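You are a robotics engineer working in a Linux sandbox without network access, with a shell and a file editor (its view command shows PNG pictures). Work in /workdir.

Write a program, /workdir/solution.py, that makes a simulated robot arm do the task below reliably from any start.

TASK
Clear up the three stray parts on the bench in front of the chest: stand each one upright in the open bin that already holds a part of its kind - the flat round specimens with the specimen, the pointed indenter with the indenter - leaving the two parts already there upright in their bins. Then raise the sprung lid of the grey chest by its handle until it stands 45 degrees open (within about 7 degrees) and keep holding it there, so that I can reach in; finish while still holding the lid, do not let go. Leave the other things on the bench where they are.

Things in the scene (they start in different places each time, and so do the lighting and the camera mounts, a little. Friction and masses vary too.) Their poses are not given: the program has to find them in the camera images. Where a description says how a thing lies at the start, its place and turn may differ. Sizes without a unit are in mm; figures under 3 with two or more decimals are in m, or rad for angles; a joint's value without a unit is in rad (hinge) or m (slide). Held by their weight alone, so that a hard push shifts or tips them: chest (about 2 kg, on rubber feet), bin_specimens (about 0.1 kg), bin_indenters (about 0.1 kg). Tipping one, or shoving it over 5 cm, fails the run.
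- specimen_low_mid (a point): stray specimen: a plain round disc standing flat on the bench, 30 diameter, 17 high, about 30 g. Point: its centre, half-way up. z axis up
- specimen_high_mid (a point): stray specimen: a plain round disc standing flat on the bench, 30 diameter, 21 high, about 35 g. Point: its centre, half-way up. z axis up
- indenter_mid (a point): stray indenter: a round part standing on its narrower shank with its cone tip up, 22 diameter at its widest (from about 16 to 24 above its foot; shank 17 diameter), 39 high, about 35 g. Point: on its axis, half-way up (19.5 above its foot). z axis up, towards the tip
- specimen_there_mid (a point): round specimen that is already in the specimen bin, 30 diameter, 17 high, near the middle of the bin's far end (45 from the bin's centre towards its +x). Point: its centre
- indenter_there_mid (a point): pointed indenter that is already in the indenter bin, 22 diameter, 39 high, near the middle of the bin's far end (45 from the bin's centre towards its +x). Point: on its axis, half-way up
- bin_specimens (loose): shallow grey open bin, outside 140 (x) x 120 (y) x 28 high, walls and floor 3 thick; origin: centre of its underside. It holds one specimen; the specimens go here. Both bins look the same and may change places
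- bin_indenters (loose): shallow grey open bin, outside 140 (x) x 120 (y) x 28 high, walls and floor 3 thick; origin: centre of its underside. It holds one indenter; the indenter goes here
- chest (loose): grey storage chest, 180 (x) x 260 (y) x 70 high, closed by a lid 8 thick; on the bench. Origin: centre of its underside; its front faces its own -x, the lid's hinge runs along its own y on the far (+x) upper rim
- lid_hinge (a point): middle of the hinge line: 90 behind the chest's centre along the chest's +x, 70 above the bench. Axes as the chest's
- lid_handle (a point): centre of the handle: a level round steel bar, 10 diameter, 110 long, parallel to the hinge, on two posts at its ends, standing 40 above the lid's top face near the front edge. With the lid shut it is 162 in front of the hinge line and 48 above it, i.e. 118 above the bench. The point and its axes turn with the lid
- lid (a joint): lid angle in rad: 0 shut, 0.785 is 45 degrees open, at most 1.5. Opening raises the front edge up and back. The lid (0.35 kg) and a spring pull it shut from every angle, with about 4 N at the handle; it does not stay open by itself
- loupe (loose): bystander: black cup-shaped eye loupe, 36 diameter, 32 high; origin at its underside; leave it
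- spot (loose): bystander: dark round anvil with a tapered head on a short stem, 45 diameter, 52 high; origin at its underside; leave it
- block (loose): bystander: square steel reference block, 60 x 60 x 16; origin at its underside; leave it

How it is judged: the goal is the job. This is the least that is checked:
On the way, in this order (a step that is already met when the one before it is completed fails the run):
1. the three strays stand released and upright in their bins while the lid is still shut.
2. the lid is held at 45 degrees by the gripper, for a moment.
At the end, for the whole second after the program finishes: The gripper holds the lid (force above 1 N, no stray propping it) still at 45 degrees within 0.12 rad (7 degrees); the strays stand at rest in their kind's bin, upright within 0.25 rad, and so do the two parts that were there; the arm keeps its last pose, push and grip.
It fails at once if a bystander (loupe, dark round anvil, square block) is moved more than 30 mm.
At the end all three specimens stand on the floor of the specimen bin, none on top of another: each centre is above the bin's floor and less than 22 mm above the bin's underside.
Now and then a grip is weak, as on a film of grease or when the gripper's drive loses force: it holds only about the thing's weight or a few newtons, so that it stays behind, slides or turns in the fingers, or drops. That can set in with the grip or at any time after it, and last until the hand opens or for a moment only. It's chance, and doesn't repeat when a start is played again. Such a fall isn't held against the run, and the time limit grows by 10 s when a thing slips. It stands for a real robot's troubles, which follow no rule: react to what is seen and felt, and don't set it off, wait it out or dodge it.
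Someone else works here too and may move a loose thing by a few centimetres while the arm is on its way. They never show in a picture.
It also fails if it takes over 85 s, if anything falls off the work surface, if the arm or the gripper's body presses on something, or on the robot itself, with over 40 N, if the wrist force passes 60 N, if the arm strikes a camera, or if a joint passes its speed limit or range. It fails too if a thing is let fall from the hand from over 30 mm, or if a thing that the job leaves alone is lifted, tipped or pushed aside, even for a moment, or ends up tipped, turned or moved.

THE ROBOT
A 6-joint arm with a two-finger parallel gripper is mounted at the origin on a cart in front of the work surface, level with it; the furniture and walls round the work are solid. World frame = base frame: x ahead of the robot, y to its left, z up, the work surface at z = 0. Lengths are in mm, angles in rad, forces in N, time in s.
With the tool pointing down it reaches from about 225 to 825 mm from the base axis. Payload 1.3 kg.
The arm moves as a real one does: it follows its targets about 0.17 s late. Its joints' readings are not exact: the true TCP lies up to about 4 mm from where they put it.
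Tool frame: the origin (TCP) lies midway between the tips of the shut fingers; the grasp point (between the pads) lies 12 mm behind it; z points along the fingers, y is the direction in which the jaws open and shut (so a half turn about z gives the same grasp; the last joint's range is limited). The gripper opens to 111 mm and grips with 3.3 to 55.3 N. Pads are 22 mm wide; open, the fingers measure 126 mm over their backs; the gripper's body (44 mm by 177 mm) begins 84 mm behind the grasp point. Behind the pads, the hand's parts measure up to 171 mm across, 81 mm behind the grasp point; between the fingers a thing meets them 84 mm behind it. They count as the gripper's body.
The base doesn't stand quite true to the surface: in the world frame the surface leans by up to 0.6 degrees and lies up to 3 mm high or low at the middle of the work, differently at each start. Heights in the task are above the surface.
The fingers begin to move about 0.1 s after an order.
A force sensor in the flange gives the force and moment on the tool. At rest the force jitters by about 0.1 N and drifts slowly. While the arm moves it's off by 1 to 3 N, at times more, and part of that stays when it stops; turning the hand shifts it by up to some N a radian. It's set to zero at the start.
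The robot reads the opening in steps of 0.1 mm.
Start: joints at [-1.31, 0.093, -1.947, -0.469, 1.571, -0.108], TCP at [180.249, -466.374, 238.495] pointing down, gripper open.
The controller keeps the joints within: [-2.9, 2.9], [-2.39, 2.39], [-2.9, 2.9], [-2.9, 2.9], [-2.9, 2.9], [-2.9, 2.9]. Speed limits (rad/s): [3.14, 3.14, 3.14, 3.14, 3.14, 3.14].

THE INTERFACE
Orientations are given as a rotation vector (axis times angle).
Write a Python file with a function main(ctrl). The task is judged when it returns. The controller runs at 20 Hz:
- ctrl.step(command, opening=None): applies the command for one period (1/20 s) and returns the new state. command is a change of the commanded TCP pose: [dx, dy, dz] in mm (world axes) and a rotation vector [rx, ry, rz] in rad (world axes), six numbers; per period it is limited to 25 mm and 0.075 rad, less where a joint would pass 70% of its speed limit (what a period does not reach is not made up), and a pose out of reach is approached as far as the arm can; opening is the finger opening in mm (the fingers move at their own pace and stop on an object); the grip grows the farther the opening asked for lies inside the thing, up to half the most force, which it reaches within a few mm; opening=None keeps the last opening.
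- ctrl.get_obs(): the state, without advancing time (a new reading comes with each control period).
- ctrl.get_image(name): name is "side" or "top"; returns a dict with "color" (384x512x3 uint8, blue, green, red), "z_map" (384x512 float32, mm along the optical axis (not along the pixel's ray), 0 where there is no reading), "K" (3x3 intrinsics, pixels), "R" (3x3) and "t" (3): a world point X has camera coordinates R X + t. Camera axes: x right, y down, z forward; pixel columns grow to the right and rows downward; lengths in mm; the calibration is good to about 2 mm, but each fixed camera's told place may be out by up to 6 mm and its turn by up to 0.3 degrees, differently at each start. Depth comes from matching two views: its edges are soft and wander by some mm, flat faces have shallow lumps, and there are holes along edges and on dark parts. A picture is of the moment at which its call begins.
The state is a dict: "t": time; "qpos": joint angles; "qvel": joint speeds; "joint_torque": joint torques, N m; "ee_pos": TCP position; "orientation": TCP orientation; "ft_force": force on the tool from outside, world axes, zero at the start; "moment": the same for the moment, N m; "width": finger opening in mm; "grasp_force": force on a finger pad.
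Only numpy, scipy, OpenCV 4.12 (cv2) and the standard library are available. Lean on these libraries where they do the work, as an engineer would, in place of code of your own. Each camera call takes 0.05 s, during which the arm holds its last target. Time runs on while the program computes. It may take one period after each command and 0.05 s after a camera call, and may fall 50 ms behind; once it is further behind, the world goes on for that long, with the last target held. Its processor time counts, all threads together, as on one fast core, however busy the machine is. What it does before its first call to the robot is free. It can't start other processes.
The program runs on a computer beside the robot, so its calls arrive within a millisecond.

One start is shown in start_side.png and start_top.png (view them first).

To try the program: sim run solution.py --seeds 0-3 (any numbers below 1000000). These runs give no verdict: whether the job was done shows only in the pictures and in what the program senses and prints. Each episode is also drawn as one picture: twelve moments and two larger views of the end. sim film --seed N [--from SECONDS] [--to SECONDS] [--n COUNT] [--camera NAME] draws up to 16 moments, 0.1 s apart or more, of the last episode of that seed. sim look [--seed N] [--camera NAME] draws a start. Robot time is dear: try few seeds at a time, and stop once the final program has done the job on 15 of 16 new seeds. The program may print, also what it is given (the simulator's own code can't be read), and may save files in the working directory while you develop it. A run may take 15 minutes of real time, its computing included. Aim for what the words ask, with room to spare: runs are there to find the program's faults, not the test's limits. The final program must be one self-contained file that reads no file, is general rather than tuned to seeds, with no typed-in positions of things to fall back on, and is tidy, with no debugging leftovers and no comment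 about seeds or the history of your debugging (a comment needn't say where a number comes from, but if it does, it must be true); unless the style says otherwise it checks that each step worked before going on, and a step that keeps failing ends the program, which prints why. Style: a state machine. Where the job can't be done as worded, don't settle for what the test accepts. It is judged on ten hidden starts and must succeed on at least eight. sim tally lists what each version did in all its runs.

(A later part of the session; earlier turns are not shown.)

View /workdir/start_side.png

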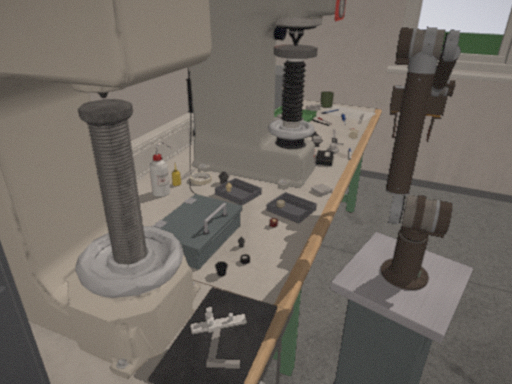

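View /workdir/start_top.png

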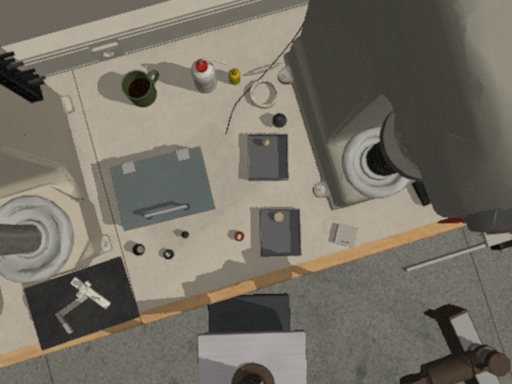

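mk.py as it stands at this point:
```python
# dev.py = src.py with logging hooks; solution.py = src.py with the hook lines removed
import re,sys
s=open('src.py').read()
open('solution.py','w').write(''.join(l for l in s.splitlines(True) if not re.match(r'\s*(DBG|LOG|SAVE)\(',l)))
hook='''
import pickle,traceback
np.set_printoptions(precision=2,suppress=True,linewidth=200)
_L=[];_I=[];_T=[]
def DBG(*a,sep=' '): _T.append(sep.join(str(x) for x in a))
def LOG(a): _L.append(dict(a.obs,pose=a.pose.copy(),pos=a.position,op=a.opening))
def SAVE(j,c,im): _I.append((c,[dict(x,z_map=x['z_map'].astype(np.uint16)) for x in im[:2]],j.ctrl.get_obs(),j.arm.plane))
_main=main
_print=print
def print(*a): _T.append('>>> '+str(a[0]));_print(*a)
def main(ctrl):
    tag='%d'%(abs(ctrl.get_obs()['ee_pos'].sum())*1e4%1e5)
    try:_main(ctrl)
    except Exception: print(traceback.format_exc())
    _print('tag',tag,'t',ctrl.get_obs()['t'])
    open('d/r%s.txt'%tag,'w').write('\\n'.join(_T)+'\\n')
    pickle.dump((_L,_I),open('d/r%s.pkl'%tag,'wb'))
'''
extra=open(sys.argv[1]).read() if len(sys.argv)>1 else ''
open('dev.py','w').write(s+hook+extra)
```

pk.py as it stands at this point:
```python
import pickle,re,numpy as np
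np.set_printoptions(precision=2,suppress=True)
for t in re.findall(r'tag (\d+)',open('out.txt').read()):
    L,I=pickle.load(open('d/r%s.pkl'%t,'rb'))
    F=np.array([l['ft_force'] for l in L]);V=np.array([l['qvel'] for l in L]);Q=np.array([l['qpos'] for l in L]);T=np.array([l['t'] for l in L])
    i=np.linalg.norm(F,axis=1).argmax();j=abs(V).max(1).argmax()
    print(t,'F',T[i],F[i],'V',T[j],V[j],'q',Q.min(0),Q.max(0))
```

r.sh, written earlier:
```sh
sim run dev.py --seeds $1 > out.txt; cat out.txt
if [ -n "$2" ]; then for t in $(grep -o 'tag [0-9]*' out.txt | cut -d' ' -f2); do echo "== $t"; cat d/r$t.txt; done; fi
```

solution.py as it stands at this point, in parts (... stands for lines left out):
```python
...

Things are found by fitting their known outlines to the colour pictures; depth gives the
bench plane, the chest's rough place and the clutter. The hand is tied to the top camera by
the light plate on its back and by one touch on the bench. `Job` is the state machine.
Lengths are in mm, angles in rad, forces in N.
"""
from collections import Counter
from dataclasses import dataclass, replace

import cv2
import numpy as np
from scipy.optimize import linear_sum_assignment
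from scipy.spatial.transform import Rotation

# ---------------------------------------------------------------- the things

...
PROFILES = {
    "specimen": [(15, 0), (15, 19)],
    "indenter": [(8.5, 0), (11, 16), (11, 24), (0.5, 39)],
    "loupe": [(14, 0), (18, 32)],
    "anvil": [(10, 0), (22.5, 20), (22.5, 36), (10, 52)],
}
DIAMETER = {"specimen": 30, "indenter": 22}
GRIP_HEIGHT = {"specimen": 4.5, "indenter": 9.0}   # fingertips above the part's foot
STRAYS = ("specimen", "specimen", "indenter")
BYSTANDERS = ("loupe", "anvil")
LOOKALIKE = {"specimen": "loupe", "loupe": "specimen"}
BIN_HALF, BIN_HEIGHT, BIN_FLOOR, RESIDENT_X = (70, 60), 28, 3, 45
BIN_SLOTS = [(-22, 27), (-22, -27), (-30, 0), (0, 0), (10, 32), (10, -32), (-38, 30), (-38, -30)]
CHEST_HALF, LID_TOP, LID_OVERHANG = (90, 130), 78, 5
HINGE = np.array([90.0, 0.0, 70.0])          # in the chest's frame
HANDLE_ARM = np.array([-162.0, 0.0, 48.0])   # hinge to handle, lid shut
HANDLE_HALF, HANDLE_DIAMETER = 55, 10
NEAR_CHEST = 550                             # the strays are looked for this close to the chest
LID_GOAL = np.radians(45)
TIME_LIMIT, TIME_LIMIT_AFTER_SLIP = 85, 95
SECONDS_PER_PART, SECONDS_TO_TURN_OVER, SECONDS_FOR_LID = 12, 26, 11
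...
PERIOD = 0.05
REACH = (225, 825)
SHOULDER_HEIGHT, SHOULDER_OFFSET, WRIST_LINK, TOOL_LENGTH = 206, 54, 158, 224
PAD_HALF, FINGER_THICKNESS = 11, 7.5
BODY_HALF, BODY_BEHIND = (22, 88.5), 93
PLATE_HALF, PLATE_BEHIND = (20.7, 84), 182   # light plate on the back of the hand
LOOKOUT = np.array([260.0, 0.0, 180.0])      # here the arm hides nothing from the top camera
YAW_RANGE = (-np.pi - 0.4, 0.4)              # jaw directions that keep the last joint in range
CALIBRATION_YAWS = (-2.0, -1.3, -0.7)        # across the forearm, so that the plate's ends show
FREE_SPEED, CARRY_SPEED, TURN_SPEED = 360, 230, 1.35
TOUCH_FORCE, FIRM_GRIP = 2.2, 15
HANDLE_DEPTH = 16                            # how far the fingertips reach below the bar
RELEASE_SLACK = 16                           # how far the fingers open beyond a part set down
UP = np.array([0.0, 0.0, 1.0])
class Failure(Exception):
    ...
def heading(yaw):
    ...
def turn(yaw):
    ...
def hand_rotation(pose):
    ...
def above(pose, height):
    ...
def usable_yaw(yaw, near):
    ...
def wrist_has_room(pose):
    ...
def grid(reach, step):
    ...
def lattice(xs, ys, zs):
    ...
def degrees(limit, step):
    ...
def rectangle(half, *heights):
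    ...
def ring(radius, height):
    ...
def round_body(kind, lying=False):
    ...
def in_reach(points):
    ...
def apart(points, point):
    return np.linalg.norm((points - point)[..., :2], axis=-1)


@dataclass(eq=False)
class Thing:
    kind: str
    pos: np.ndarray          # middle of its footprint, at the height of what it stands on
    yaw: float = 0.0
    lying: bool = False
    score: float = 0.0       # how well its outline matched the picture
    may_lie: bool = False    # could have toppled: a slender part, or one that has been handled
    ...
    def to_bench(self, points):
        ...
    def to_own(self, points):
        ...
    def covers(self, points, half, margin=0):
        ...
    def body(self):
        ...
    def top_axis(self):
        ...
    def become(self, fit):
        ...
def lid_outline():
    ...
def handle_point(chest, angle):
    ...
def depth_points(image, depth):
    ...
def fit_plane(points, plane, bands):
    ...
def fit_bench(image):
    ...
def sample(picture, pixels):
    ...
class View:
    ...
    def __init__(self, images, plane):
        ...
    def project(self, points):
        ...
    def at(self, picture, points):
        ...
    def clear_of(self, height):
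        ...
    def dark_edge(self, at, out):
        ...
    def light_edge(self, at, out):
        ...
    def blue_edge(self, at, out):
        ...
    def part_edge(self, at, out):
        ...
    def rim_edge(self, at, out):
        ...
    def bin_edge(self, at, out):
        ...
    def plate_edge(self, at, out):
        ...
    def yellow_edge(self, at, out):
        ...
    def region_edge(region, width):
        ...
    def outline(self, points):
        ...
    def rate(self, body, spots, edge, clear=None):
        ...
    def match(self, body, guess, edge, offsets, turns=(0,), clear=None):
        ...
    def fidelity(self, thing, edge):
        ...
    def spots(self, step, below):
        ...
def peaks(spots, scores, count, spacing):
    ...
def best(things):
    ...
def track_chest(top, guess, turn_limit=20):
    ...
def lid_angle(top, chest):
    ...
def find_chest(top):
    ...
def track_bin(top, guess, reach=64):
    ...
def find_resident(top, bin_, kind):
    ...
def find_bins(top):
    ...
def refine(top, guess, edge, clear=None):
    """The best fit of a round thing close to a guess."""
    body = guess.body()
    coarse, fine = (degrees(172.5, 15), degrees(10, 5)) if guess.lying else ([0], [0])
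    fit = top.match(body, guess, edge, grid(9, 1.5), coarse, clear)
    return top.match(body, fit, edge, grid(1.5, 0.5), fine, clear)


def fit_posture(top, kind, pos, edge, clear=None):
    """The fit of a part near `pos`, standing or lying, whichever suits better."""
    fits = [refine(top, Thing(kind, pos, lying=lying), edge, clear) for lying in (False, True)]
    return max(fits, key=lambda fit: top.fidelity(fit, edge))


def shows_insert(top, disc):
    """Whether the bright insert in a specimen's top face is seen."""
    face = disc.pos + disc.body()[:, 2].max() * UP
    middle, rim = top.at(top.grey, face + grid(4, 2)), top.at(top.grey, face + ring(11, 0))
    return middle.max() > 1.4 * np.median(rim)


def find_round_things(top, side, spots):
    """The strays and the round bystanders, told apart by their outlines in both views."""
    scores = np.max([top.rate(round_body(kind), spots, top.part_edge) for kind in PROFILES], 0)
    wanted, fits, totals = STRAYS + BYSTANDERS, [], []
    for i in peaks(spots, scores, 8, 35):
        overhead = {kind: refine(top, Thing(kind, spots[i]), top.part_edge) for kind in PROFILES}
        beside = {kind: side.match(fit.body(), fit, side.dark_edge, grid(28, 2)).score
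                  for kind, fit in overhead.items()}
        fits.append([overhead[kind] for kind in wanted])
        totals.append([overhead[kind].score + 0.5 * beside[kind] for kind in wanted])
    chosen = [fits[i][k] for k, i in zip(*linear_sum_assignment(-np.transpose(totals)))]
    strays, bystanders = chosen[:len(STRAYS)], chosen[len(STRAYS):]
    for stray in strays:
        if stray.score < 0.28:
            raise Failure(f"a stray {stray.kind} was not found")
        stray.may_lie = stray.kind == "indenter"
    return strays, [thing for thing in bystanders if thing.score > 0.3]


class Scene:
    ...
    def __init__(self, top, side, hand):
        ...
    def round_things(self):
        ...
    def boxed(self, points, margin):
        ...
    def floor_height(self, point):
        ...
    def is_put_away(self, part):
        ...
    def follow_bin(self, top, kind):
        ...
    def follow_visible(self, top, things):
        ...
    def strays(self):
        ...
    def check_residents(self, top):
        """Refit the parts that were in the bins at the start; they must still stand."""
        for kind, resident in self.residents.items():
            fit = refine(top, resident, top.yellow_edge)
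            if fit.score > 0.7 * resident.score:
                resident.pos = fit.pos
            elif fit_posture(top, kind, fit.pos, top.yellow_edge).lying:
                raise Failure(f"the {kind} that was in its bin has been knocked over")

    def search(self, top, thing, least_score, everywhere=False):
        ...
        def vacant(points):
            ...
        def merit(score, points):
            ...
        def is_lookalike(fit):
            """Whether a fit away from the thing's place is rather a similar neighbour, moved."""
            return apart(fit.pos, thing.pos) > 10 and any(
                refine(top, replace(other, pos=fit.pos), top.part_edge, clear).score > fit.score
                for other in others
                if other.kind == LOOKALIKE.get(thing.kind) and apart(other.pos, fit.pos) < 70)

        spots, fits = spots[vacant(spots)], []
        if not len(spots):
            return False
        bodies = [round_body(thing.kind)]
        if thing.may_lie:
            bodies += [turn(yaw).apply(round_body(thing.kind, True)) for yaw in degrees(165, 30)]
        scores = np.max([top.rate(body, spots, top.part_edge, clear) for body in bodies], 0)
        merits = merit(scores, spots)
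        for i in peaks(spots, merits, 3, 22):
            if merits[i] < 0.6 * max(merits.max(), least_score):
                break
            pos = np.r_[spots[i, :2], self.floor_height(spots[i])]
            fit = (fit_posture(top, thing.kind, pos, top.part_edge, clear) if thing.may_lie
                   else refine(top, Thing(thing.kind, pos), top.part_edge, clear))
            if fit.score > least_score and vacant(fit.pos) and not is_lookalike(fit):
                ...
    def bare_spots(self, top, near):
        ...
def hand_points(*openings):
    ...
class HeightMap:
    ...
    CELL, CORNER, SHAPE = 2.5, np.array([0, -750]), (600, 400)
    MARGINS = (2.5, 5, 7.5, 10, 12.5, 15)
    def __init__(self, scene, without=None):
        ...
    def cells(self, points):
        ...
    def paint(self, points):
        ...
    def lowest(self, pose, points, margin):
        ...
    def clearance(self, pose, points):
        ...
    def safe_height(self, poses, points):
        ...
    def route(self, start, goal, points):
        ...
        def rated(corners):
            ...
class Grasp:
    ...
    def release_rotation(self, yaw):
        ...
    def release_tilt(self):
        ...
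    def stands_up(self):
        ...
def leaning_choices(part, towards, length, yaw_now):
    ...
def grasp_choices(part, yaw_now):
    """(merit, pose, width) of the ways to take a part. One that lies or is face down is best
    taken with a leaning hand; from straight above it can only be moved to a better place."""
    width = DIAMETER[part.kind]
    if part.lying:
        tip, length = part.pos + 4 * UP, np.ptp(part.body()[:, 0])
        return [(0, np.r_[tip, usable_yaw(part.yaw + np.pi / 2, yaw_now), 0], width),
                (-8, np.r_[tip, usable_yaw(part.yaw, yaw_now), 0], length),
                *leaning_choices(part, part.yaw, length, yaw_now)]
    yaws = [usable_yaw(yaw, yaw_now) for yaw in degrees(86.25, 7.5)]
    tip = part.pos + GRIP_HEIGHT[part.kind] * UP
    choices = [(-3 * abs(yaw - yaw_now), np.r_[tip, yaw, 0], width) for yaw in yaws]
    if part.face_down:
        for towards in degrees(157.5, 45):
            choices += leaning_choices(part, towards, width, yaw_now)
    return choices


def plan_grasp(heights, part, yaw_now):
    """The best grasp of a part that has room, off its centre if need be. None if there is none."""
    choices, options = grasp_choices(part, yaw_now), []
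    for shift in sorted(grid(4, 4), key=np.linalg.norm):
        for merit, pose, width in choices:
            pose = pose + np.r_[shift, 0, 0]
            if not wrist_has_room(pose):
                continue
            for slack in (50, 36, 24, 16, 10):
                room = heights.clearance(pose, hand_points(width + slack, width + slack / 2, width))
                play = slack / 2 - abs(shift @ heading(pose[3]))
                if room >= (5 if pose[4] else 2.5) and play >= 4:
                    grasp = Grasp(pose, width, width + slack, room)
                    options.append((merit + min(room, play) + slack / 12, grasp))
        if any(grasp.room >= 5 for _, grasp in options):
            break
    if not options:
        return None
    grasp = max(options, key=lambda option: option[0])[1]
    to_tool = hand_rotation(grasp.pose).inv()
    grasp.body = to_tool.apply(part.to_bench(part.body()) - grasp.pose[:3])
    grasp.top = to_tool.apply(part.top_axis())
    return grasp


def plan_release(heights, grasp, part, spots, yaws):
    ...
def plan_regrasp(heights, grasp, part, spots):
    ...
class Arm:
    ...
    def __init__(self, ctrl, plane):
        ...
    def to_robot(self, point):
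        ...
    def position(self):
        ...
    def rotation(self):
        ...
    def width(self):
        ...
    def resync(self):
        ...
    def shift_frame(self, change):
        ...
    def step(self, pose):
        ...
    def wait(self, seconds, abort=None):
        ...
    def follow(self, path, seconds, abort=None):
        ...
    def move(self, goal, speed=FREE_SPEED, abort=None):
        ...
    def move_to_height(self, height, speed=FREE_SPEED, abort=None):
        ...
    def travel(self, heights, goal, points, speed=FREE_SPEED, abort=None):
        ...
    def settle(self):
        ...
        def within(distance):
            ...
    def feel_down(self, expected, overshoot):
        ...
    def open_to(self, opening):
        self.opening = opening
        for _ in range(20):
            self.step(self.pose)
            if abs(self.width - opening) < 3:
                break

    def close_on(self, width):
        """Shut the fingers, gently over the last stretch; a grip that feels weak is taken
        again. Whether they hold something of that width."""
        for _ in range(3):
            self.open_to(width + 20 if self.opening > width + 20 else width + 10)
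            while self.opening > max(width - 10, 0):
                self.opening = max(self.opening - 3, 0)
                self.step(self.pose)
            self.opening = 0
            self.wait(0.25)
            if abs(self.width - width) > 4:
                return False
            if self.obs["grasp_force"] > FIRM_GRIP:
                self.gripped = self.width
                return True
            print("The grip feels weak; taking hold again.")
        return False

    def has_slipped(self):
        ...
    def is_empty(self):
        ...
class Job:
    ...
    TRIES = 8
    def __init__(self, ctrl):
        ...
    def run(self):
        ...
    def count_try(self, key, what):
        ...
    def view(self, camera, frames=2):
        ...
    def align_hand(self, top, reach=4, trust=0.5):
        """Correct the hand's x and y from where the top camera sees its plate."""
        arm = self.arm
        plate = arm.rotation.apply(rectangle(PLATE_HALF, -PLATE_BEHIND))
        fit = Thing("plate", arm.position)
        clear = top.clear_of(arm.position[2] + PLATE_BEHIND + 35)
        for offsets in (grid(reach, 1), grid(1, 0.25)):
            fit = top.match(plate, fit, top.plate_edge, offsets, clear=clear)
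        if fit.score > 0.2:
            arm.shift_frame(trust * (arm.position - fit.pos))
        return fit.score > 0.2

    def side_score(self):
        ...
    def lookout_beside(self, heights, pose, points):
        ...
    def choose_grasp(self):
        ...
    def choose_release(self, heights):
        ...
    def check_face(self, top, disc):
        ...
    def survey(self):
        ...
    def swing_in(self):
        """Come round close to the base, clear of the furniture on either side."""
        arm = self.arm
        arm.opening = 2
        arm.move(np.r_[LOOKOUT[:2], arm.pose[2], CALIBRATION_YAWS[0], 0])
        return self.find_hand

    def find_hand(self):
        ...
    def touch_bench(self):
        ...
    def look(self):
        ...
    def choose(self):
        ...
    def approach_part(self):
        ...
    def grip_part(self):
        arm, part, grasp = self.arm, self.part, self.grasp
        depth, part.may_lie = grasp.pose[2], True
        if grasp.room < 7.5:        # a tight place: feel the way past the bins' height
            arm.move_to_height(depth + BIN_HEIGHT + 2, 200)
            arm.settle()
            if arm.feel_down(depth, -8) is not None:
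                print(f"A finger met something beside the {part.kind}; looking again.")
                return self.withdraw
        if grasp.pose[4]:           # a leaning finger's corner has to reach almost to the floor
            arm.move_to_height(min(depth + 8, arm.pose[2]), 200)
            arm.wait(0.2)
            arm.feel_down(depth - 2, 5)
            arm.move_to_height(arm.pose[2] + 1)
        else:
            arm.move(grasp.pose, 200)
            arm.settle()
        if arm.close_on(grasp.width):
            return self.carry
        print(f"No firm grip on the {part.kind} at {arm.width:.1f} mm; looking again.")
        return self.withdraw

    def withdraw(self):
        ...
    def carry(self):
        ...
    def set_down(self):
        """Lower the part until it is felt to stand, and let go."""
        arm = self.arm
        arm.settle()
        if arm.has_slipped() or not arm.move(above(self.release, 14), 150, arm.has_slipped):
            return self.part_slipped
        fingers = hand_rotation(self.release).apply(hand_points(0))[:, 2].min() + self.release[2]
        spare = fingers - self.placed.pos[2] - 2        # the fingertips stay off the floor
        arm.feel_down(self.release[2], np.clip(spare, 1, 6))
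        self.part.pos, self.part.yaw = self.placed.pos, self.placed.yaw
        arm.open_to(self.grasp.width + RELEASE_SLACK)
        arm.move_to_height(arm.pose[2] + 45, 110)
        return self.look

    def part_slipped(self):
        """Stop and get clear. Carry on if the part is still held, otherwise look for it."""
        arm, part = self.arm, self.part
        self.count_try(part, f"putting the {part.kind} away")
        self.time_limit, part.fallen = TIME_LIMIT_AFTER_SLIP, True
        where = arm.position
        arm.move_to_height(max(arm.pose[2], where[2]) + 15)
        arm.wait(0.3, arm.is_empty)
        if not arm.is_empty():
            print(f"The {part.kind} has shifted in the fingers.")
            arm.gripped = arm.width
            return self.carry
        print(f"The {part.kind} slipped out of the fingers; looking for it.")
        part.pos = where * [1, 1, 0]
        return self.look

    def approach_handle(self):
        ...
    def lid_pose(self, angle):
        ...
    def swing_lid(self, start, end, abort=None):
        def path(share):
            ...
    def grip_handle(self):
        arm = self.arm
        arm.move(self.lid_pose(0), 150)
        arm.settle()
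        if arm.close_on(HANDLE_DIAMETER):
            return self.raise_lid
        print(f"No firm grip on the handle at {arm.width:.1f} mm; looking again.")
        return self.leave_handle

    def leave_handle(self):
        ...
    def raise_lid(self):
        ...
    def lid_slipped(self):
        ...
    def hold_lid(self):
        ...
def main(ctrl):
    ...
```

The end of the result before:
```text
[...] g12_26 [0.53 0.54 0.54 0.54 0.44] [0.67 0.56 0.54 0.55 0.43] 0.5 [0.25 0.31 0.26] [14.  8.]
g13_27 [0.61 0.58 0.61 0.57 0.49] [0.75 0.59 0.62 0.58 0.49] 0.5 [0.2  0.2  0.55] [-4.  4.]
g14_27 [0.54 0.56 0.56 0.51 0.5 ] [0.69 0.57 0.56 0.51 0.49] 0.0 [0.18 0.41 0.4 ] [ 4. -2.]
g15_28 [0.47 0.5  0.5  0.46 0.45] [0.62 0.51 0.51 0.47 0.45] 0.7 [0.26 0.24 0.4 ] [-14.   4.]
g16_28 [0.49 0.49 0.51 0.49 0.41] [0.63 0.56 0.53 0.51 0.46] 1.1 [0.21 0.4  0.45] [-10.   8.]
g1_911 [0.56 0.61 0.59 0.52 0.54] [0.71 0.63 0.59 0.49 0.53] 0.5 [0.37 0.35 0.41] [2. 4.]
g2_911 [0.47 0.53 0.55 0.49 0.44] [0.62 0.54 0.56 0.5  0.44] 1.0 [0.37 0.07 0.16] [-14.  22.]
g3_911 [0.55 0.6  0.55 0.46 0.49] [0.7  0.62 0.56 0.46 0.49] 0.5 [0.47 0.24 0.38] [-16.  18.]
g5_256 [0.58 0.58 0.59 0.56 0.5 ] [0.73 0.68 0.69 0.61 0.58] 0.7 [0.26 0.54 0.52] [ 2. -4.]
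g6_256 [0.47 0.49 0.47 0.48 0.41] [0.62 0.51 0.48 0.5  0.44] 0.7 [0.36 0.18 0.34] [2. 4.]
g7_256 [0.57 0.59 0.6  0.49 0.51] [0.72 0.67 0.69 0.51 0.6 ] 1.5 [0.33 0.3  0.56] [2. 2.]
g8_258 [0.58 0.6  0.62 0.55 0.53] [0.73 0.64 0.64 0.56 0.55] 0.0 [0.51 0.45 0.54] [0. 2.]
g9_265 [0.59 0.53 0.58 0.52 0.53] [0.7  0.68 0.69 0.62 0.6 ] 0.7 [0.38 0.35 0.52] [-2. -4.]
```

```bash
cd /workdir; python3 - <<'E'
s=open('src.py').read()
def rep(a,b):
    global s
    assert s.count(a)==1,a
    s=s.replace(a,b)
rep('''        stray.may_lie = stray.kind == "indenter"\n''','')
rep("# could have toppled: a slender part, or one that has been handled","# could have toppled: it has been handled, or a part fell near it")
rep('''        part.pos = where * [1, 1, 0]
''','''        part.pos = where * [1, 1, 0]
        for other in self.scene.parts:
            other.may_lie |= other.kind == "indenter" and apart(other.pos, where) < 150
''')
rep("key=lambda fit: top.fidelity(fit, edge))","key=lambda fit: top.fidelity(fit, edge) - 0.02 * fit.lying)")
open('src.py','w').write(s)
E
rm d/r*; python3 mk.py; sh r.sh 23,146 | grep -v drawn; python3 sm.py; python3 mk.py inj_i.py; sh r.sh 8,110,132,133 | grep -v drawn; python3 sm.py | sed 's/INJECT [^|]*| //g'; python3 pk.py
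```

```text
seed 23: ran (52.72 s, 1.97 s of it while the program computed)
  peaks (forces smoothed over 0.04 s; joint_speed as a share of its limit): {'wrist_N': 10.33, 'joint_speed': 0.44}; upsets: ['specimen_low was moved 27 mm at 3.4 s']
  printed:
    Done: the parts are in their bins and the lid is held at 45 degrees.
    tag 46689 t 51.4167
seed 146: ran (50.03 s, 2.08 s of it while the program computed)
  peaks (forces smoothed over 0.04 s; joint_speed as a share of its limit): {'wrist_N': 13.03, 'joint_speed': 0.44}
  printed:
    Done: the parts are in their bins and the lid is held at 46 degrees.
    tag 27668 t 48.7333
2 run
== 46689
search specimen [512.5 8.5 0. ] [(([533.5, 24.5, 0. ]), 0.49, 9)]
touch -0.89 [430. 20. 0.3 -2. 0. ] | approach_part 6.57 | set 7.86 7.5 29.2 | look 16.62 | approach_part 18.36 | set 11.80 12.0 20.3 | look 28.23 | approach_part 30.32 | set 8.38 7.50 29.30 | look 41.27 | approach_handle 43.17 | lid 44.73 27.65 9.3 | >>> Done: the parts are in their bins and the lid is held at 45 degrees.
resident ratio 1.00
== 27668
handle 3.50 0.16 1.05 | merits [0.4, 0.31] | plate [ 1.25 -4.75 0. ] 0.44 | touch -1.36 [430. 90. -0.16 -2. 0. ] | approach_part 6.7 | merits [0.4, 0.32] | set 6.72 7.5 29.2 | look 16.14 | bin [-3. 3. 0.] 0.52 0.54 | merits [0.41, 0.32] | approach_part 17.47 | bin [ 4. -4. 0.] 0.54 0.55 | set 6.59 7.50 29.40 | look 27.53 | merits [0.41, 0.31] | approach_part 29.05 | merits [0.41, 0.31] | set 12.09 12.0 20.40 | look 38.87 | bin [-4. 1. 0.] 0.55 0.54 | merits [0.41, 0.31] | posture specimen [ 388. -108.5 3. ] [0.26, 0.18] | posture indenter [607.47 4.38 3. ] [0.33, 0.32] | approach_handle 40.88 | lid 46.09 27.62 9.3 | >>> Done: the parts are in their bins and the lid is held at 46 degrees.
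resident ratio 0.99
seed 8: ran (61.13 s, 2.53 s of it while the program computed)
  peaks (forces smoothed over 0.04 s; joint_speed as a share of its limit): {'wrist_N': 14.22, 'joint_speed': 0.51}; upsets: ['specimen_low was moved 16 mm at 3.9 s']
  printed:
    The indenter slipped out of the fingers; looking for it.
    Done: the parts are in their bins and the lid is held at 45 degrees.
    tag 58523 t 59.8333
seed 110: ran (60.36 s, 2.51 s of it while the program computed)
  peaks (forces smoothed over 0.04 s; joint_speed as a share of its limit): {'wrist_N': 11.08, 'joint_speed': 0.64}
  printed:
    The indenter slipped out of the fingers; looking for it.
    Done: the parts are in their bins and the lid is held at 46 degrees.
    tag 5133 t 59.0583
seed 132: ran (15.68 s, 1.43 s of it while the program computed)
  peaks (forces smoothed over 0.04 s; joint_speed as a share of its limit): {'wrist_N': 13.26, 'joint_speed': 0.44}
  printed:
    The indenter slipped out of the fingers; looking for it.
    Stopped: there is no room to grasp the indenter.
    tag 32188 t 14.3833
seed 133: ran (74.74 s, 3.14 s of it while the program computed)
  peaks (forces smoothed over 0.04 s; joint_speed as a share of its limit): {'wrist_N': 12.79, 'joint_speed': 0.55}; upsets: ['specimen_low was moved 21 mm at 3.8 s']
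  printed:
    The indenter slipped out of the fingers; looking for it.
    Done: the parts are in their bins and the lid is held at 45 degrees.
    tag 56728 t 73.3833
4 run
== 58523
touch -3.02 [450. 220. -1.82 -2. 0. ] | approach_part 7.26 | part_slipped 13.67 | >>> The indenter slipped out of the fingers; looking for it.
look 13.97 | search specimen [364. 244. 0.] [(([373. , 256.5, 0. ]), 0.68, 9)]
search indenter [411.41 22.81 0. ] [(([408. , -5.5, 3. ]), 0.56, (-1.27))]
approach_part 15.21 | search indenter [408. -5.5 3. ] [(([408. , -5.5, 3. ]), 0.54, (-1.27))]
set 12.35 15.77 20.90 | look 25.62 | approach_part 26.94 | set 8.15 7.50 29.40 | look 37.51 | approach_part 39.57 | set 8.55 7.50 29.2 | look 50.05 | approach_handle 52.13 | lid 44.87 27.64 9.3 | >>> Done: the parts are in their bins and the lid is held at 45 degrees.
resident ratio 1.00
== 5133
plate [10. 0.25 0. ] 0.63 | touch -0.69 [310. 270. 0.51 -2. 0. ] | approach_part 7.0 | set 8.75 7.5 29.2 | look 16.12 | approach_part 17.99 | set 8.78 7.50 29.40 | look 27.93 | approach_part 29.88 | part_slipped 36.63 | >>> The indenter slipped out of the fingers; looking for it.
look 36.93 | search indenter [403.13 88.2 0. ] [(([419.1, 64.2, 0. ]), 0.46, (-0.48))]
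approach_part 38.22 | posture indenter [419.13 64.2 0. ] [0.25, 0.33] | search indenter [419.13 64.2 0. ] [(([419.1, 64.7, 0. ]), 0.43, (-0.39))]
set 15.51 17.01 20.5 | look 49.67 | approach_handle 51.26 | lid 45.79 27.61 9.3 | >>> Done: the parts are in their bins and the lid is held at 46 degrees.
resident ratio 1.00
== 32188
plate [-4.25 4.25 0. ] 0.52 | touch 6.73 [380. 170. 7.94 -2. 0. ] | approach_part 6.28 | part_slipped 12.57 | >>> The indenter slipped out of the fingers; looking for it.
look 12.87 | search indenter [424.36 -53.74 0. ] [(([435.4, -35.7, 3. ]), 0.43, (0.57))]
approach_part 14.21 | >>> Stopped: there is no room to grasp the indenter.
resident ratio 1.00
== 56728
search specimen [532.5 176. 0. ] [(([528.5, 155.5, 0. ]), 0.45, 9)]
plate [-3.5 -4.75 0. ] 0.49 | touch 3.72 [460. 230. 4.92 -2. 0. ] | approach_part 6.83 | part_slipped 13.13 | >>> The indenter slipped out of the fingers; looking for it.
look 13.48 | handle 3.00 0.18 0.91 | search indenter [490.75 117.28 0. ] [(([517.3, 128.3, 0. ]), 0.31, (0.22))]
approach_part 15.19 | search indenter [517.25 128.28 0. ] [(([517.3, 128.3, 0. ]), 0.32, (0.22))]
set 4.05 4.00 37.00 | look 26.68 | search indenter [450. 190. 0.] [(([450. , 193.5, 0. ]), 0.4, (1.96))]
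approach_part 28.44 | search indenter [450. 193.5 0. ] [(([450. , 193.5, 0. ]), 0.4, (1.96))]
set 16.27 15.77 20.5 | look 40.05 | approach_part 41.85 | set 7.85 7.50 29.30 | look 51.46 | approach_part 52.98 | set 7.62 7.50 29.2 | look 63.61 | handle 3.00 0.18 0.91 | approach_handle 65.33 | chest [-0.5 -4.04 0. ] 0.00 0.13 | lid 45.04 27.63 9.3 | >>> Done: the parts are in their bins and the lid is held at 45 degrees.
resident ratio 1.00
58523 F 7.2583 [-6.01 -3.87 17.39] V 26.275 [-0.74 -1.59 -0.3   0.85  1.18 -0.86] q [-1.31 -0.62 -2.6  -1.34  0.82 -0.18] [ 0.48  0.72 -1.5  -0.27  2.13  2.25]
5133 F 56.8583 [-11.07  -3.86   1.11] V 40.475 [-0.35  0.43  1.28  2.    0.37 -0.63] q [-1.31 -0.63 -2.62 -2.    0.61 -0.18] [ 0.59  0.96 -1.45 -0.24  1.76  2.02]
32188 F 6.275 [-6.83 -1.85 13.21] V 13.5167 [ 0.09 -1.38 -0.22  1.14 -0.    0.09] q [-1.31 -0.62 -2.58 -1.44  1.55 -0.18] [ 0.31  0.53 -1.95 -0.26  1.58  1.25]
56728 F 70.9333 [-11.75  -6.01  -0.4 ] V 48.2083 [-0.5  -0.02 -0.02 -0.   -0.06 -1.73] q [-1.31 -0.62 -2.61 -1.37  0.8  -2.17] [ 0.6   0.7  -1.26 -0.28  2.32  1.61]
```

```bash
cd /workdir; cat > t13.py <<'E'
from dev import *
import dev,pickle,builtins,time
L,I=pickle.load(open('d/r32188.pkl','rb'));s=Scene(View(I[0][1],I[0][3]),View(I[1][1],I[1][3]),I[0][2]['ee_pos'])
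p=[x for x in s.parts if x.kind=='indenter'][0];b=s.bins['indenter'];h=HeightMap(s,p)
q=Thing('indenter',np.array([435.4,-35.7,3]),.57,True);t=time.process_time();g=plan_grasp(h,q,-3);builtins.print(b.to_own(q.pos),q.yaw-b.yaw,g and (g.pose,g.width,g.opening,g.room),time.process_time()-t)
rng=np.random.default_rng(0);R=[]
for i in range(80):
    yaw=rng.uniform(0,6.28);B=turn(yaw).apply(round_body('indenter',True))
    lo=-np.array([67,57])-B.min(0)[:2];hi=np.array([67,57])-B.max(0)[:2]
    c=np.clip(np.array([-22,27])+rng.normal(0,28,2),lo,hi)
    q=Thing('indenter',b.to_bench(np.r_[c,3]),yaw+b.yaw,True)
    if apart(q.pos,s.residents['indenter'].pos)<30:continue
    g=plan_grasp(h,q,-3);R.append(0 if g is None else 2 if g.pose[4] else 1)
builtins.print(np.bincount(R))
E
export OMP_NUM_THREADS=1; python3 mk.py; python3 t13.py; python3 - <<'E'
s=open('src.py').read()
def rep(a,b):
    global s
    assert s.count(a)==1,a
    s=s.replace(a,b)
def between(a,b,new):
    global s
    i=s.index(a);j=s.index(b,i);s=s[:i]+new+s[j:]
between("    if part.lying:\n        tip, length","    yaws = [usable_yaw(yaw, yaw_now) for yaw in degrees(86.25",'''    if part.lying:
        choices = leaning_choices(part, part.yaw, np.ptp(part.body()[:, 0]), yaw_now)
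        for skew in np.radians(np.arange(0, 180, 15)):      # 90 degrees is square across it
            span, yaw = part.body() @ heading(skew), part.yaw + skew
            tip = part.pos + heading(yaw) * (span.min() + span.max()) / 2 + 4 * UP
            merit = -10 * abs(np.cos(skew)) - 10 * abs(np.sin(2 * skew))
            choices.append((merit, np.r_[tip, usable_yaw(yaw, yaw_now), 0], np.ptp(span)))
        return choices
''')
between("def plan_grasp","    if not options:",'''def plan_grasp(heights, part, yaw_now):
    """The best grasp of a part that has room, off its centre if need be. None if there is none."""
    choices, options = grasp_choices(part, yaw_now), []
    for shifts in ([(0, 0)], [(-4, 0), (4, 0), (0, -3), (0, 3)], [(-8, 0), (8, 0)]):
        for (merit, centred, width), (sideways, lengthways) in product(choices, shifts):
            shift = turn(centred[3]).apply([lengthways, sideways, 0])
            pose = centred + np.r_[shift, 0, 0]
            if not wrist_has_room(pose) or (pose[4] and abs(sideways) > 4):
                continue
            for slack in (8, 16, 24, 36, 50):
                room = heights.clearance(pose, hand_points(width + slack, width + slack / 2, width))
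                if room < (5 if pose[4] else 2.5):
                    break
                play = slack / 2 - abs(lengthways)
                if play >= 4:
                    grasp = Grasp(pose, width, width + slack, room)
                    options.append((merit + min(room, play) + slack / 12, grasp))
        if any(grasp.room >= 5 for _, grasp in options):
            break
''')
rep("from dataclasses import dataclass, replace\n","from dataclasses import dataclass, replace\nfrom itertools import product\n")
rep("    def close_on(self, width):","    def close_on(self, width, least):")
rep("again. Whether they hold something of that width.","again. Whether they hold something between `least` and `width` wide.")
rep("while self.opening > max(width - 10, 0):","while self.opening > max(least - 10, 0):")
rep("if abs(self.width - width) > 4:","if not least - 4 < self.width < width + 4:")
rep("        if arm.close_on(grasp.width):","""        may_turn = part.lying and not grasp.pose[4]
        if arm.close_on(grasp.width, NARROWEST_PART if may_turn else grasp.width):""")
rep("arm.close_on(HANDLE_DIAMETER)","arm.close_on(HANDLE_DIAMETER, HANDLE_DIAMETER)")
rep("GRIP_HEIGHT =","NARROWEST_PART = 17\nGRIP_HEIGHT =")
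between("def fit_posture","def shows_insert",'''def fit_posture(top, guess, edge, clear=None):
    """The fit of a part near a guess, standing or lying; in doubt, as it was believed to be."""
    fits = [refine(top, replace(guess, lying=lying), edge, clear) for lying in (False, True)]
    DBG('posture', guess.kind, guess.pos, [round(float(top.fidelity(fit, edge)), 2) for fit in fits])
    return max(fits, key=lambda fit: top.fidelity(fit, edge) + 0.04 * (fit.lying == guess.lying))


''')
rep("fit_posture(top, kind, fit.pos, top.yellow_edge)","fit_posture(top, fit, top.yellow_edge)")
between("            pos = np.r_[spots[i, :2], self.floor","            if fit.score > least_score and",'''            guess = replace(thing, pos=np.r_[spots[i, :2], self.floor_height(spots[i])])
            fit = (fit_posture if thing.may_lie else refine)(top, guess, top.part_edge, clear)
''')
rep("        self.part.pos, self.part.yaw = self.placed.pos, self.placed.yaw\n","        part.pos, part.yaw, part.lying = placed.pos, placed.yaw, placed.lying\n")
rep('''        arm = self.arm
        arm.settle()
        if arm.has''','''        arm, part, placed = self.arm, self.part, self.placed
        arm.settle()
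        if arm.has''')
rep("fingers - self.placed.pos[2]","fingers - placed.pos[2]")
open('src.py','w').write(s)
E
python3 mk.py; python3 t13.py
```

```text
[-7.23 44.51  3.  ] 0.4478269523603969 None 0.1762109059999999
[36 21 19]
[-7.23 44.51  3.  ] 0.4478269523603969 (array([433.77, -43.78,   7.  ,  -3.1 ,   0.  ]), np.float64(38.27499074759311), np.float64(74.27499074759311), 5) 0.09118250000000017
[14 43 19]
```

```bash
cd /workdir; python3 mk.py inj_i.py; sh r.sh 132 | grep -v drawn; python3 sm.py | sed 's/INJECT [^|]*| //g'; awk 'length>100' solution.py; grep -nE "DBG|LOG\(|SAVE" solution.py; python3 - <<'E'
import re,ast,collections
s=open('solution.py').read();c=collections.Counter(re.findall(r'\w+',s))
t=ast.parse(s)
print([n.name for n in ast.walk(t) if isinstance(n,(ast.FunctionDef,ast.ClassDef)) and c[n.name]<2],[n.id for n in ast.walk(t) if isinstance(n,ast.Name) and isinstance(n.ctx,ast.Store) and c[n.id]<2])
E
sed -n '1,/^class Scene/p' solution.py | head -150; sed -n '/^class Arm/,/^class Job/p' solution.py
```

```text
seed 132: ran (73.51 s, 3.11 s of it while the program computed)
  peaks (forces smoothed over 0.04 s; joint_speed as a share of its limit): {'wrist_N': 13.26, 'joint_speed': 0.53}
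  printed:
    The indenter slipped out of the fingers; looking for it.
    Done: the parts are in their bins and the lid is held at 44 degrees.
    tag 32188 t 72.1583
1 run
== 32188
plate [-4. 4.5 0. ] 0.52 | touch 6.74 [380. 170. 7.94 -2. 0. ] | approach_part 6.22 | part_slipped 12.48 | >>> The indenter slipped out of the fingers; looking for it.
look 12.78 | search indenter [424.37 -53.69 0. ] [(([436.4, -35.7, 3. ]), 0.44, (0.48))]
approach_part 14.11 | search indenter [436.37 -35.69 3. ] [(([436.4, -35.7, 3. ]), 0.43, (0.44))]
set 3.50 4.0 35.0 | look 24.15 | search indenter [410. 190. 0.] [(([406.5, 193. , 0. ]), 0.45, (2.14))]
approach_part 25.81 | search indenter [406.5 193. 0. ] [(([406., 193., 0.]), 0.45, (2.09))]
set 7.40 7.5 29.40 | look 35.13 | search indenter [406. 193. 0.] [(([406.5, 192. , 0. ]), 0.44, (2.14))]
approach_part 37.25 | search indenter [406.5 192. 0. ] [(([405. , 192.5, 0. ]), 0.46, (2.09))]
set 16.80 15.77 20.7 | look 49.8 | approach_part 51.16 | set 7.63 7.5 29.2 | look 62.12 | approach_handle 64.31 | handle -3.99 0.04 0.74 | lid 44.27 27.63 9.3 | >>> Done: the parts are in their bins and the lid is held at 44 degrees.
resident ratio 1.00
['main'] []
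"""Put three stray parts into their bins, then hold the chest's lid 45 degrees open.

Things are found by fitting their known outlines to the colour pictures; depth gives the
bench plane, the chest's rough place and the clutter. The hand is tied to the top camera by
the light plate on its back and by one touch on the bench. `Job` is the state machine.
Lengths are in mm, angles in rad, forces in N.
"""
from collections import Counter
from dataclasses import dataclass, replace
from itertools import product

import cv2
import numpy as np
from scipy.optimize import linear_sum_assignment
from scipy.spatial.transform import Rotation

# ---------------------------------------------------------------- the things

# Round things as rings of (radius, height above the foot).
PROFILES = {
    "specimen": [(15, 0), (15, 19)],
    "indenter": [(8.5, 0), (11, 16), (11, 24), (0.5, 39)],
    "loupe": [(14, 0), (18, 32)],
    "anvil": [(10, 0), (22.5, 20), (22.5, 36), (10, 52)],
}
DIAMETER = {"specimen": 30, "indenter": 22}
NARROWEST_PART = 17
GRIP_HEIGHT = {"specimen": 4.5, "indenter": 9.0}   # fingertips above the part's foot
STRAYS = ("specimen", "specimen", "indenter")
BYSTANDERS = ("loupe", "anvil")
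LOOKALIKE = {"specimen": "loupe", "loupe": "specimen"}
BIN_HALF, BIN_HEIGHT, BIN_FLOOR, RESIDENT_X = (70, 60), 28, 3, 45
BIN_SLOTS = [(-22, 27), (-22, -27), (-30, 0), (0, 0), (10, 32), (10, -32), (-38, 30), (-38, -30)]
CHEST_HALF, LID_TOP, LID_OVERHANG = (90, 130), 78, 5
HINGE = np.array([90.0, 0.0, 70.0])          # in the chest's frame
HANDLE_ARM = np.array([-162.0, 0.0, 48.0])   # hinge to handle, lid shut
HANDLE_HALF, HANDLE_DIAMETER = 55, 10
NEAR_CHEST = 550                             # the strays are looked for this close to the chest
LID_GOAL = np.radians(45)
TIME_LIMIT, TIME_LIMIT_AFTER_SLIP = 85, 95
SECONDS_PER_PART, SECONDS_TO_TURN_OVER, SECONDS_FOR_LID = 12, 26, 11

# ---------------------------------------------------------------- the robot

PERIOD = 0.05
REACH = (225, 825)
SHOULDER_HEIGHT, SHOULDER_OFFSET, WRIST_LINK, TOOL_LENGTH = 206, 54, 158, 224
PAD_HALF, FINGER_THICKNESS = 11, 7.5
BODY_HALF, BODY_BEHIND = (22, 88.5), 93
PLATE_HALF, PLATE_BEHIND = (20.7, 84), 182   # light plate on the back of the hand
LOOKOUT = np.array([260.0, 0.0, 180.0])      # here the arm hides nothing from the top camera
YAW_RANGE = (-np.pi - 0.4, 0.4)              # jaw directions that keep the last joint in range
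CALIBRATION_YAWS = (-2.0, -1.3, -0.7)        # across the forearm, so that the plate's ends show
FREE_SPEED, CARRY_SPEED, TURN_SPEED = 360, 230, 1.35
TOUCH_FORCE, FIRM_GRIP = 2.2, 15
HANDLE_DEPTH = 16                            # how far the fingertips reach below the bar
RELEASE_SLACK = 16                           # how far the fingers open beyond a part set down
UP = np.array([0.0, 0.0, 1.0])


class Failure(Exception):
    """The job cannot go on; the message says why."""


# ---------------------------------------------------------------- geometry
# The bench frame has the top camera's x and y, and z measured from the bench. A hand pose
# is (x, y, z, yaw of the jaws' axis, tilt about that axis) in this frame.

def heading(yaw):
    return np.array([np.cos(yaw), np.sin(yaw), 0.0])


def turn(yaw):
    return Rotation.from_rotvec(yaw * UP)


def hand_rotation(pose):
    pointing_down = Rotation.from_matrix([[0, 1, 0], [1, 0, 0], [0, 0, -1]])
    return turn(pose[3]) * pointing_down * Rotation.from_rotvec([0, pose[4], 0])


def above(pose, height):
    return pose + [0, 0, height, 0, 0]


def usable_yaw(yaw, near):
    """Of the jaw directions equal to `yaw` up to half turns, the usable one nearest `near`."""
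    options = [y for y in yaw + np.pi * np.arange(-4, 5) if YAW_RANGE[0] <= y <= YAW_RANGE[1]]
    return min(options, key=lambda y: abs(y - near))


def wrist_has_room(pose):
    """Whether the joint behind the wrist stays clear of the shoulder and of the bench."""
    axis = hand_rotation(pose).apply(UP)
    wrist = pose[:3] - TOOL_LENGTH * axis
    radius = np.hypot(*wrist[:2])
    link = np.array([-axis[2], axis[:2] @ wrist[:2] / radius])
    joint = np.array([np.sqrt(max(radius ** 2 - SHOULDER_OFFSET ** 2, 0)), wrist[2]])
    joint -= WRIST_LINK * link / np.linalg.norm(link)
    stretch = np.hypot(joint[0], joint[1] - SHOULDER_HEIGHT)
    return 165 < stretch < 720 and joint[0] > 90 and joint[1] > 120


def grid(reach, step):
    """Square grid of horizontal offsets about zero."""
    axis = step * np.arange(-int(reach / step), int(reach / step) + 1)
    return lattice(axis, axis, [0])


def lattice(xs, ys, zs):
    return np.stack(np.meshgrid(xs, ys, zs), -1).reshape(-1, 3).astype(float)


def degrees(limit, step):
    return np.radians(np.arange(-limit, limit + step / 2, step))


def rectangle(half, *heights):
    return lattice([-half[0], half[0]], [-half[1], half[1]], heights)


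def ring(radius, height):
    angles = np.linspace(0, 2 * np.pi, 24, endpoint=False)
    return np.c_[radius * np.cos(angles), radius * np.sin(angles), np.full(24, height)]


def round_body(kind, lying=False):
    """Surface points of a round thing, upright or lying with its top towards +x."""
    points = np.vstack([ring(*r) for r in PROFILES[kind]])
    if lying:
        points = (points - UP * points[:, 2].max() / 2)[:, ::-1]
        points[:, 2] -= points[:, 2].min()
    return points


def in_reach(points):
    radius = np.hypot(points[..., 0], points[..., 1])
    return (radius > REACH[0]) & (radius < REACH[1]) & (points[..., 0] > 0)


def apart(points, point):
    return np.linalg.norm((points - point)[..., :2], axis=-1)


@dataclass(eq=False)
class Thing:
    kind: str
    pos: np.ndarray          # middle of its footprint, at the height of what it stands on
    yaw: float = 0.0
    lying: bool = False
class Arm:
    """Smooth and guarded moves in the bench frame."""

    def __init__(self, ctrl, plane):
        self.ctrl, self.plane = ctrl, plane
        self.offset = np.zeros(3)       # the robot's reading less the bench frame's
        self.obs = ctrl.get_obs()
        self.opening = self.gripped = self.obs["width"]
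        self.resync()

    def to_robot(self, point):
        return point + self.offset + UP * (point[:2] @ self.plane[:2] + self.plane[2])

    @property
    def position(self):
        """Where the TCP is measured to be."""
        point = self.obs["ee_pos"] - self.offset
        return point - UP * (point[:2] @ self.plane[:2] + self.plane[2])

    @property
    def rotation(self):
        return Rotation.from_rotvec(self.obs["orientation"])

    @property
    def width(self):
        return self.obs["width"]

    def resync(self):
        """Take the arm's pose at rest as the commanded one."""
        x_axis, jaws, _ = self.rotation.as_matrix().T
        yaw = (np.arctan2(jaws[1], jaws[0]) + 1.5 * np.pi) % (2 * np.pi) - 1.5 * np.pi
        self.pose = np.r_[self.position, yaw, np.arcsin(x_axis[2])]
        self.sent = self.obs["ee_pos"].copy(), self.rotation

    def shift_frame(self, change):
        self.offset = self.offset + change
        self.pose = self.pose - np.r_[change, 0, 0]

    def step(self, pose):
        position, rotation = self.to_robot(pose[:3]), hand_rotation(pose)
        command = np.r_[position - self.sent[0], (rotation * self.sent[1].inv()).as_rotvec()]
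        self.obs = self.ctrl.step(command, self.opening)
        self.pose, self.sent = np.array(pose, float), (position, rotation)

    def wait(self, seconds, abort=None):
        pose = self.pose
        return self.follow(lambda share: pose, seconds, abort)

    def follow(self, path, seconds, abort=None):
        """Ease along path(0..1). False if `abort` called the move off."""
        for share in np.linspace(0, 1, int(np.ceil(seconds / PERIOD - 1e-6)) + 1)[1:]:
            self.step(path(share * share * (3 - 2 * share)))
            if abort and abort():
                return False
        return True

    def move(self, goal, speed=FREE_SPEED, abort=None):
        start, change = self.pose, goal - self.pose
        distance, angle = np.linalg.norm(change[:3]), np.linalg.norm(change[3:])
        seconds = max(1.5 * distance / speed, 1.5 * angle / TURN_SPEED, np.sqrt(distance / 300))
        return self.follow(lambda share: start + share * change, seconds, abort)

    def move_to_height(self, height, speed=FREE_SPEED, abort=None):
        return self.move(np.r_[self.pose[:2], height, self.pose[3:]], speed, abort)

    def travel(self, heights, goal, points, speed=FREE_SPEED, abort=None):
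        """Go to `goal` above the things on the way. The goal is raised to that height if lower."""
        corners, height = heights.route(self.pose, goal, points)
        if self.pose[2] < height - 1:
            if not (self.move_to_height(height, speed, abort) and self.wait(0.15, abort)):
                return False
        return all(self.move(np.r_[c[:2], max(c[2], height), c[3:]], speed, abort)
                   for c in corners[1:])

    def settle(self):
        """Wait until the arm has reached its commanded pose, making up any motion left out."""
        goal = self.pose

        def within(distance):
            twist = (self.rotation * hand_rotation(goal).inv()).magnitude()
            return np.linalg.norm(self.position - goal[:3]) < distance and twist < 0.03

        for _ in range(3):
            self.wait(0.7, lambda: within(2))
            if within(3.5):
                return
            self.resync()
            self.move(goal)
        raise Failure("the arm does not reach its target")

    def feel_down(self, expected, overshoot):
        """Creep down to at most `overshoot` below the expected height, stop at a touch and
        ease off. The height of the touch, or None."""
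        free, bottom = self.obs["ft_force"][2], expected - overshoot
        while self.position[2] > bottom + 0.7 and self.pose[2] > bottom - 4:
            self.step(above(self.pose, -0.9 if self.pose[2] > expected + 3 else -0.6))
            if self.obs["ft_force"][2] - free > TOUCH_FORCE:
                touched = self.position[2]
                self.step(above(self.pose, touched + 1.2 - self.pose[2]))
                return touched
            free += 0.1 * (self.obs["ft_force"][2] - free)
        self.step(above(self.pose, self.position[2] - self.pose[2]))
        return None

    def open_to(self, opening):
        self.opening = opening
        for _ in range(20):
            self.step(self.pose)
            if abs(self.width - opening) < 3:
                break

    def close_on(self, width, least):
        """Shut the fingers, gently over the last stretch; a grip that feels weak is taken
        again. Whether they hold something between `least` and `width` wide."""
        for _ in range(3):
            self.open_to(width + 20 if self.opening > width + 20 else width + 10)
            while self.opening > max(least - 10, 0):
                self.opening = max(self.opening - 3, 0)
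                self.step(self.pose)
            self.opening = 0
            self.wait(0.25)
            if not least - 4 < self.width < width + 4:
                return False
            if self.obs["grasp_force"] > FIRM_GRIP:
                self.gripped = self.width
                return True
            print("The grip feels weak; taking hold again.")
        return False

    def has_slipped(self):
        return abs(self.width - self.gripped) > 3

    def is_empty(self):
        return self.width < 6


# ---------------------------------------------------------------- the job

class Job:
```

```bash
cd /workdir && python3 mk.py && wc -l solution.py && sed -n 1,40p solution.py && sim run solution.py --seeds 200-203
```

```text
1268 solution.py
"""Put three stray parts into their bins, then hold the chest's lid 45 degrees open.

Things are found by fitting their known outlines to the colour pictures; depth gives the
bench plane, the chest's rough place and the clutter. The hand is tied to the top camera by
the light plate on its back and by one touch on the bench. `Job` is the state machine.
Lengths are in mm, angles in rad, forces in N.
"""
from collections import Counter
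from dataclasses import dataclass, replace
from itertools import product

import cv2
import numpy as np
from scipy.optimize import linear_sum_assignment
from scipy.spatial.transform import Rotation

# ---------------------------------------------------------------- the things

# Round things as rings of (radius, height above the foot).
PROFILES = {
    "specimen": [(15, 0), (15, 19)],
    "indenter": [(8.5, 0), (11, 16), (11, 24), (0.5, 39)],
    "loupe": [(14, 0), (18, 32)],
    "anvil": [(10, 0), (22.5, 20), (22.5, 36), (10, 52)],
}
DIAMETER = {"specimen": 30, "indenter": 22}
NARROWEST_PART = 17
GRIP_HEIGHT = {"specimen": 4.5, "indenter": 9.0}   # fingertips above the part's foot
STRAYS = ("specimen", "specimen", "indenter")
BYSTANDERS = ("loupe", "anvil")
LOOKALIKE = {"specimen": "loupe", "loupe": "specimen"}
BIN_HALF, BIN_HEIGHT, BIN_FLOOR, RESIDENT_X = (70, 60), 28, 3, 45
BIN_SLOTS = [(-22, 27), (-22, -27), (-30, 0), (0, 0), (10, 32), (10, -32), (-38, 30), (-38, -30)]
CHEST_HALF, LID_TOP, LID_OVERHANG = (90, 130), 78, 5
HINGE = np.array([90.0, 0.0, 70.0])          # in the chest's frame
HANDLE_ARM = np.array([-162.0, 0.0, 48.0])   # hinge to handle, lid shut
HANDLE_HALF, HANDLE_DIAMETER = 55, 10
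NEAR_CHEST = 550                             # the strays are looked for this close to the chest
LID_GOAL = np.radians(45)
TIME_LIMIT, TIME_LIMIT_AFTER_SLIP = 85, 95
seed 200: ran (49.65 s, 1.65 s of it while the program computed)
  peaks (forces smoothed over 0.04 s; joint_speed as a share of its limit): {'wrist_N': 9.73, 'joint_speed': 0.44}
  printed:
    Done: the parts are in their bins and the lid is held at 44 degrees.
seed 201: ran (48.63 s, 1.63 s of it while the program computed)
  peaks (forces smoothed over 0.04 s; joint_speed as a share of its limit): {'wrist_N': 13.14, 'joint_speed': 0.48}
  printed:
    Done: the parts are in their bins and the lid is held at 46 degrees.
seed 202: ran (48.59 s, 1.59 s of it while the program computed)
  peaks (forces smoothed over 0.04 s; joint_speed as a share of its limit): {'wrist_N': 16.41, 'joint_speed': 0.45}
  printed:
    Done: the parts are in their bins and the lid is held at 46 degrees.
seed 203: ran (51.43 s, 1.68 s of it while the program computed)
  peaks (forces smoothed over 0.04 s; joint_speed as a share of its limit): {'wrist_N': 12.99, 'joint_speed': 0.42}; upsets: ['specimen_low was moved 23 mm at 3.8 s']
  printed:
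    The grip feels weak; taking hold again.
    Done: the parts are in their bins and the lid is held at 44 degrees.
seed 200 drawn, picture: /workdir/pics/film_73_200.png
seed 201 drawn, picture: /workdir/pics/film_73_201.png
seed 202 drawn, picture: /workdir/pics/film_73_202.png
seed 203 drawn, picture: /workdir/pics/film_73_203.png
4 run
```

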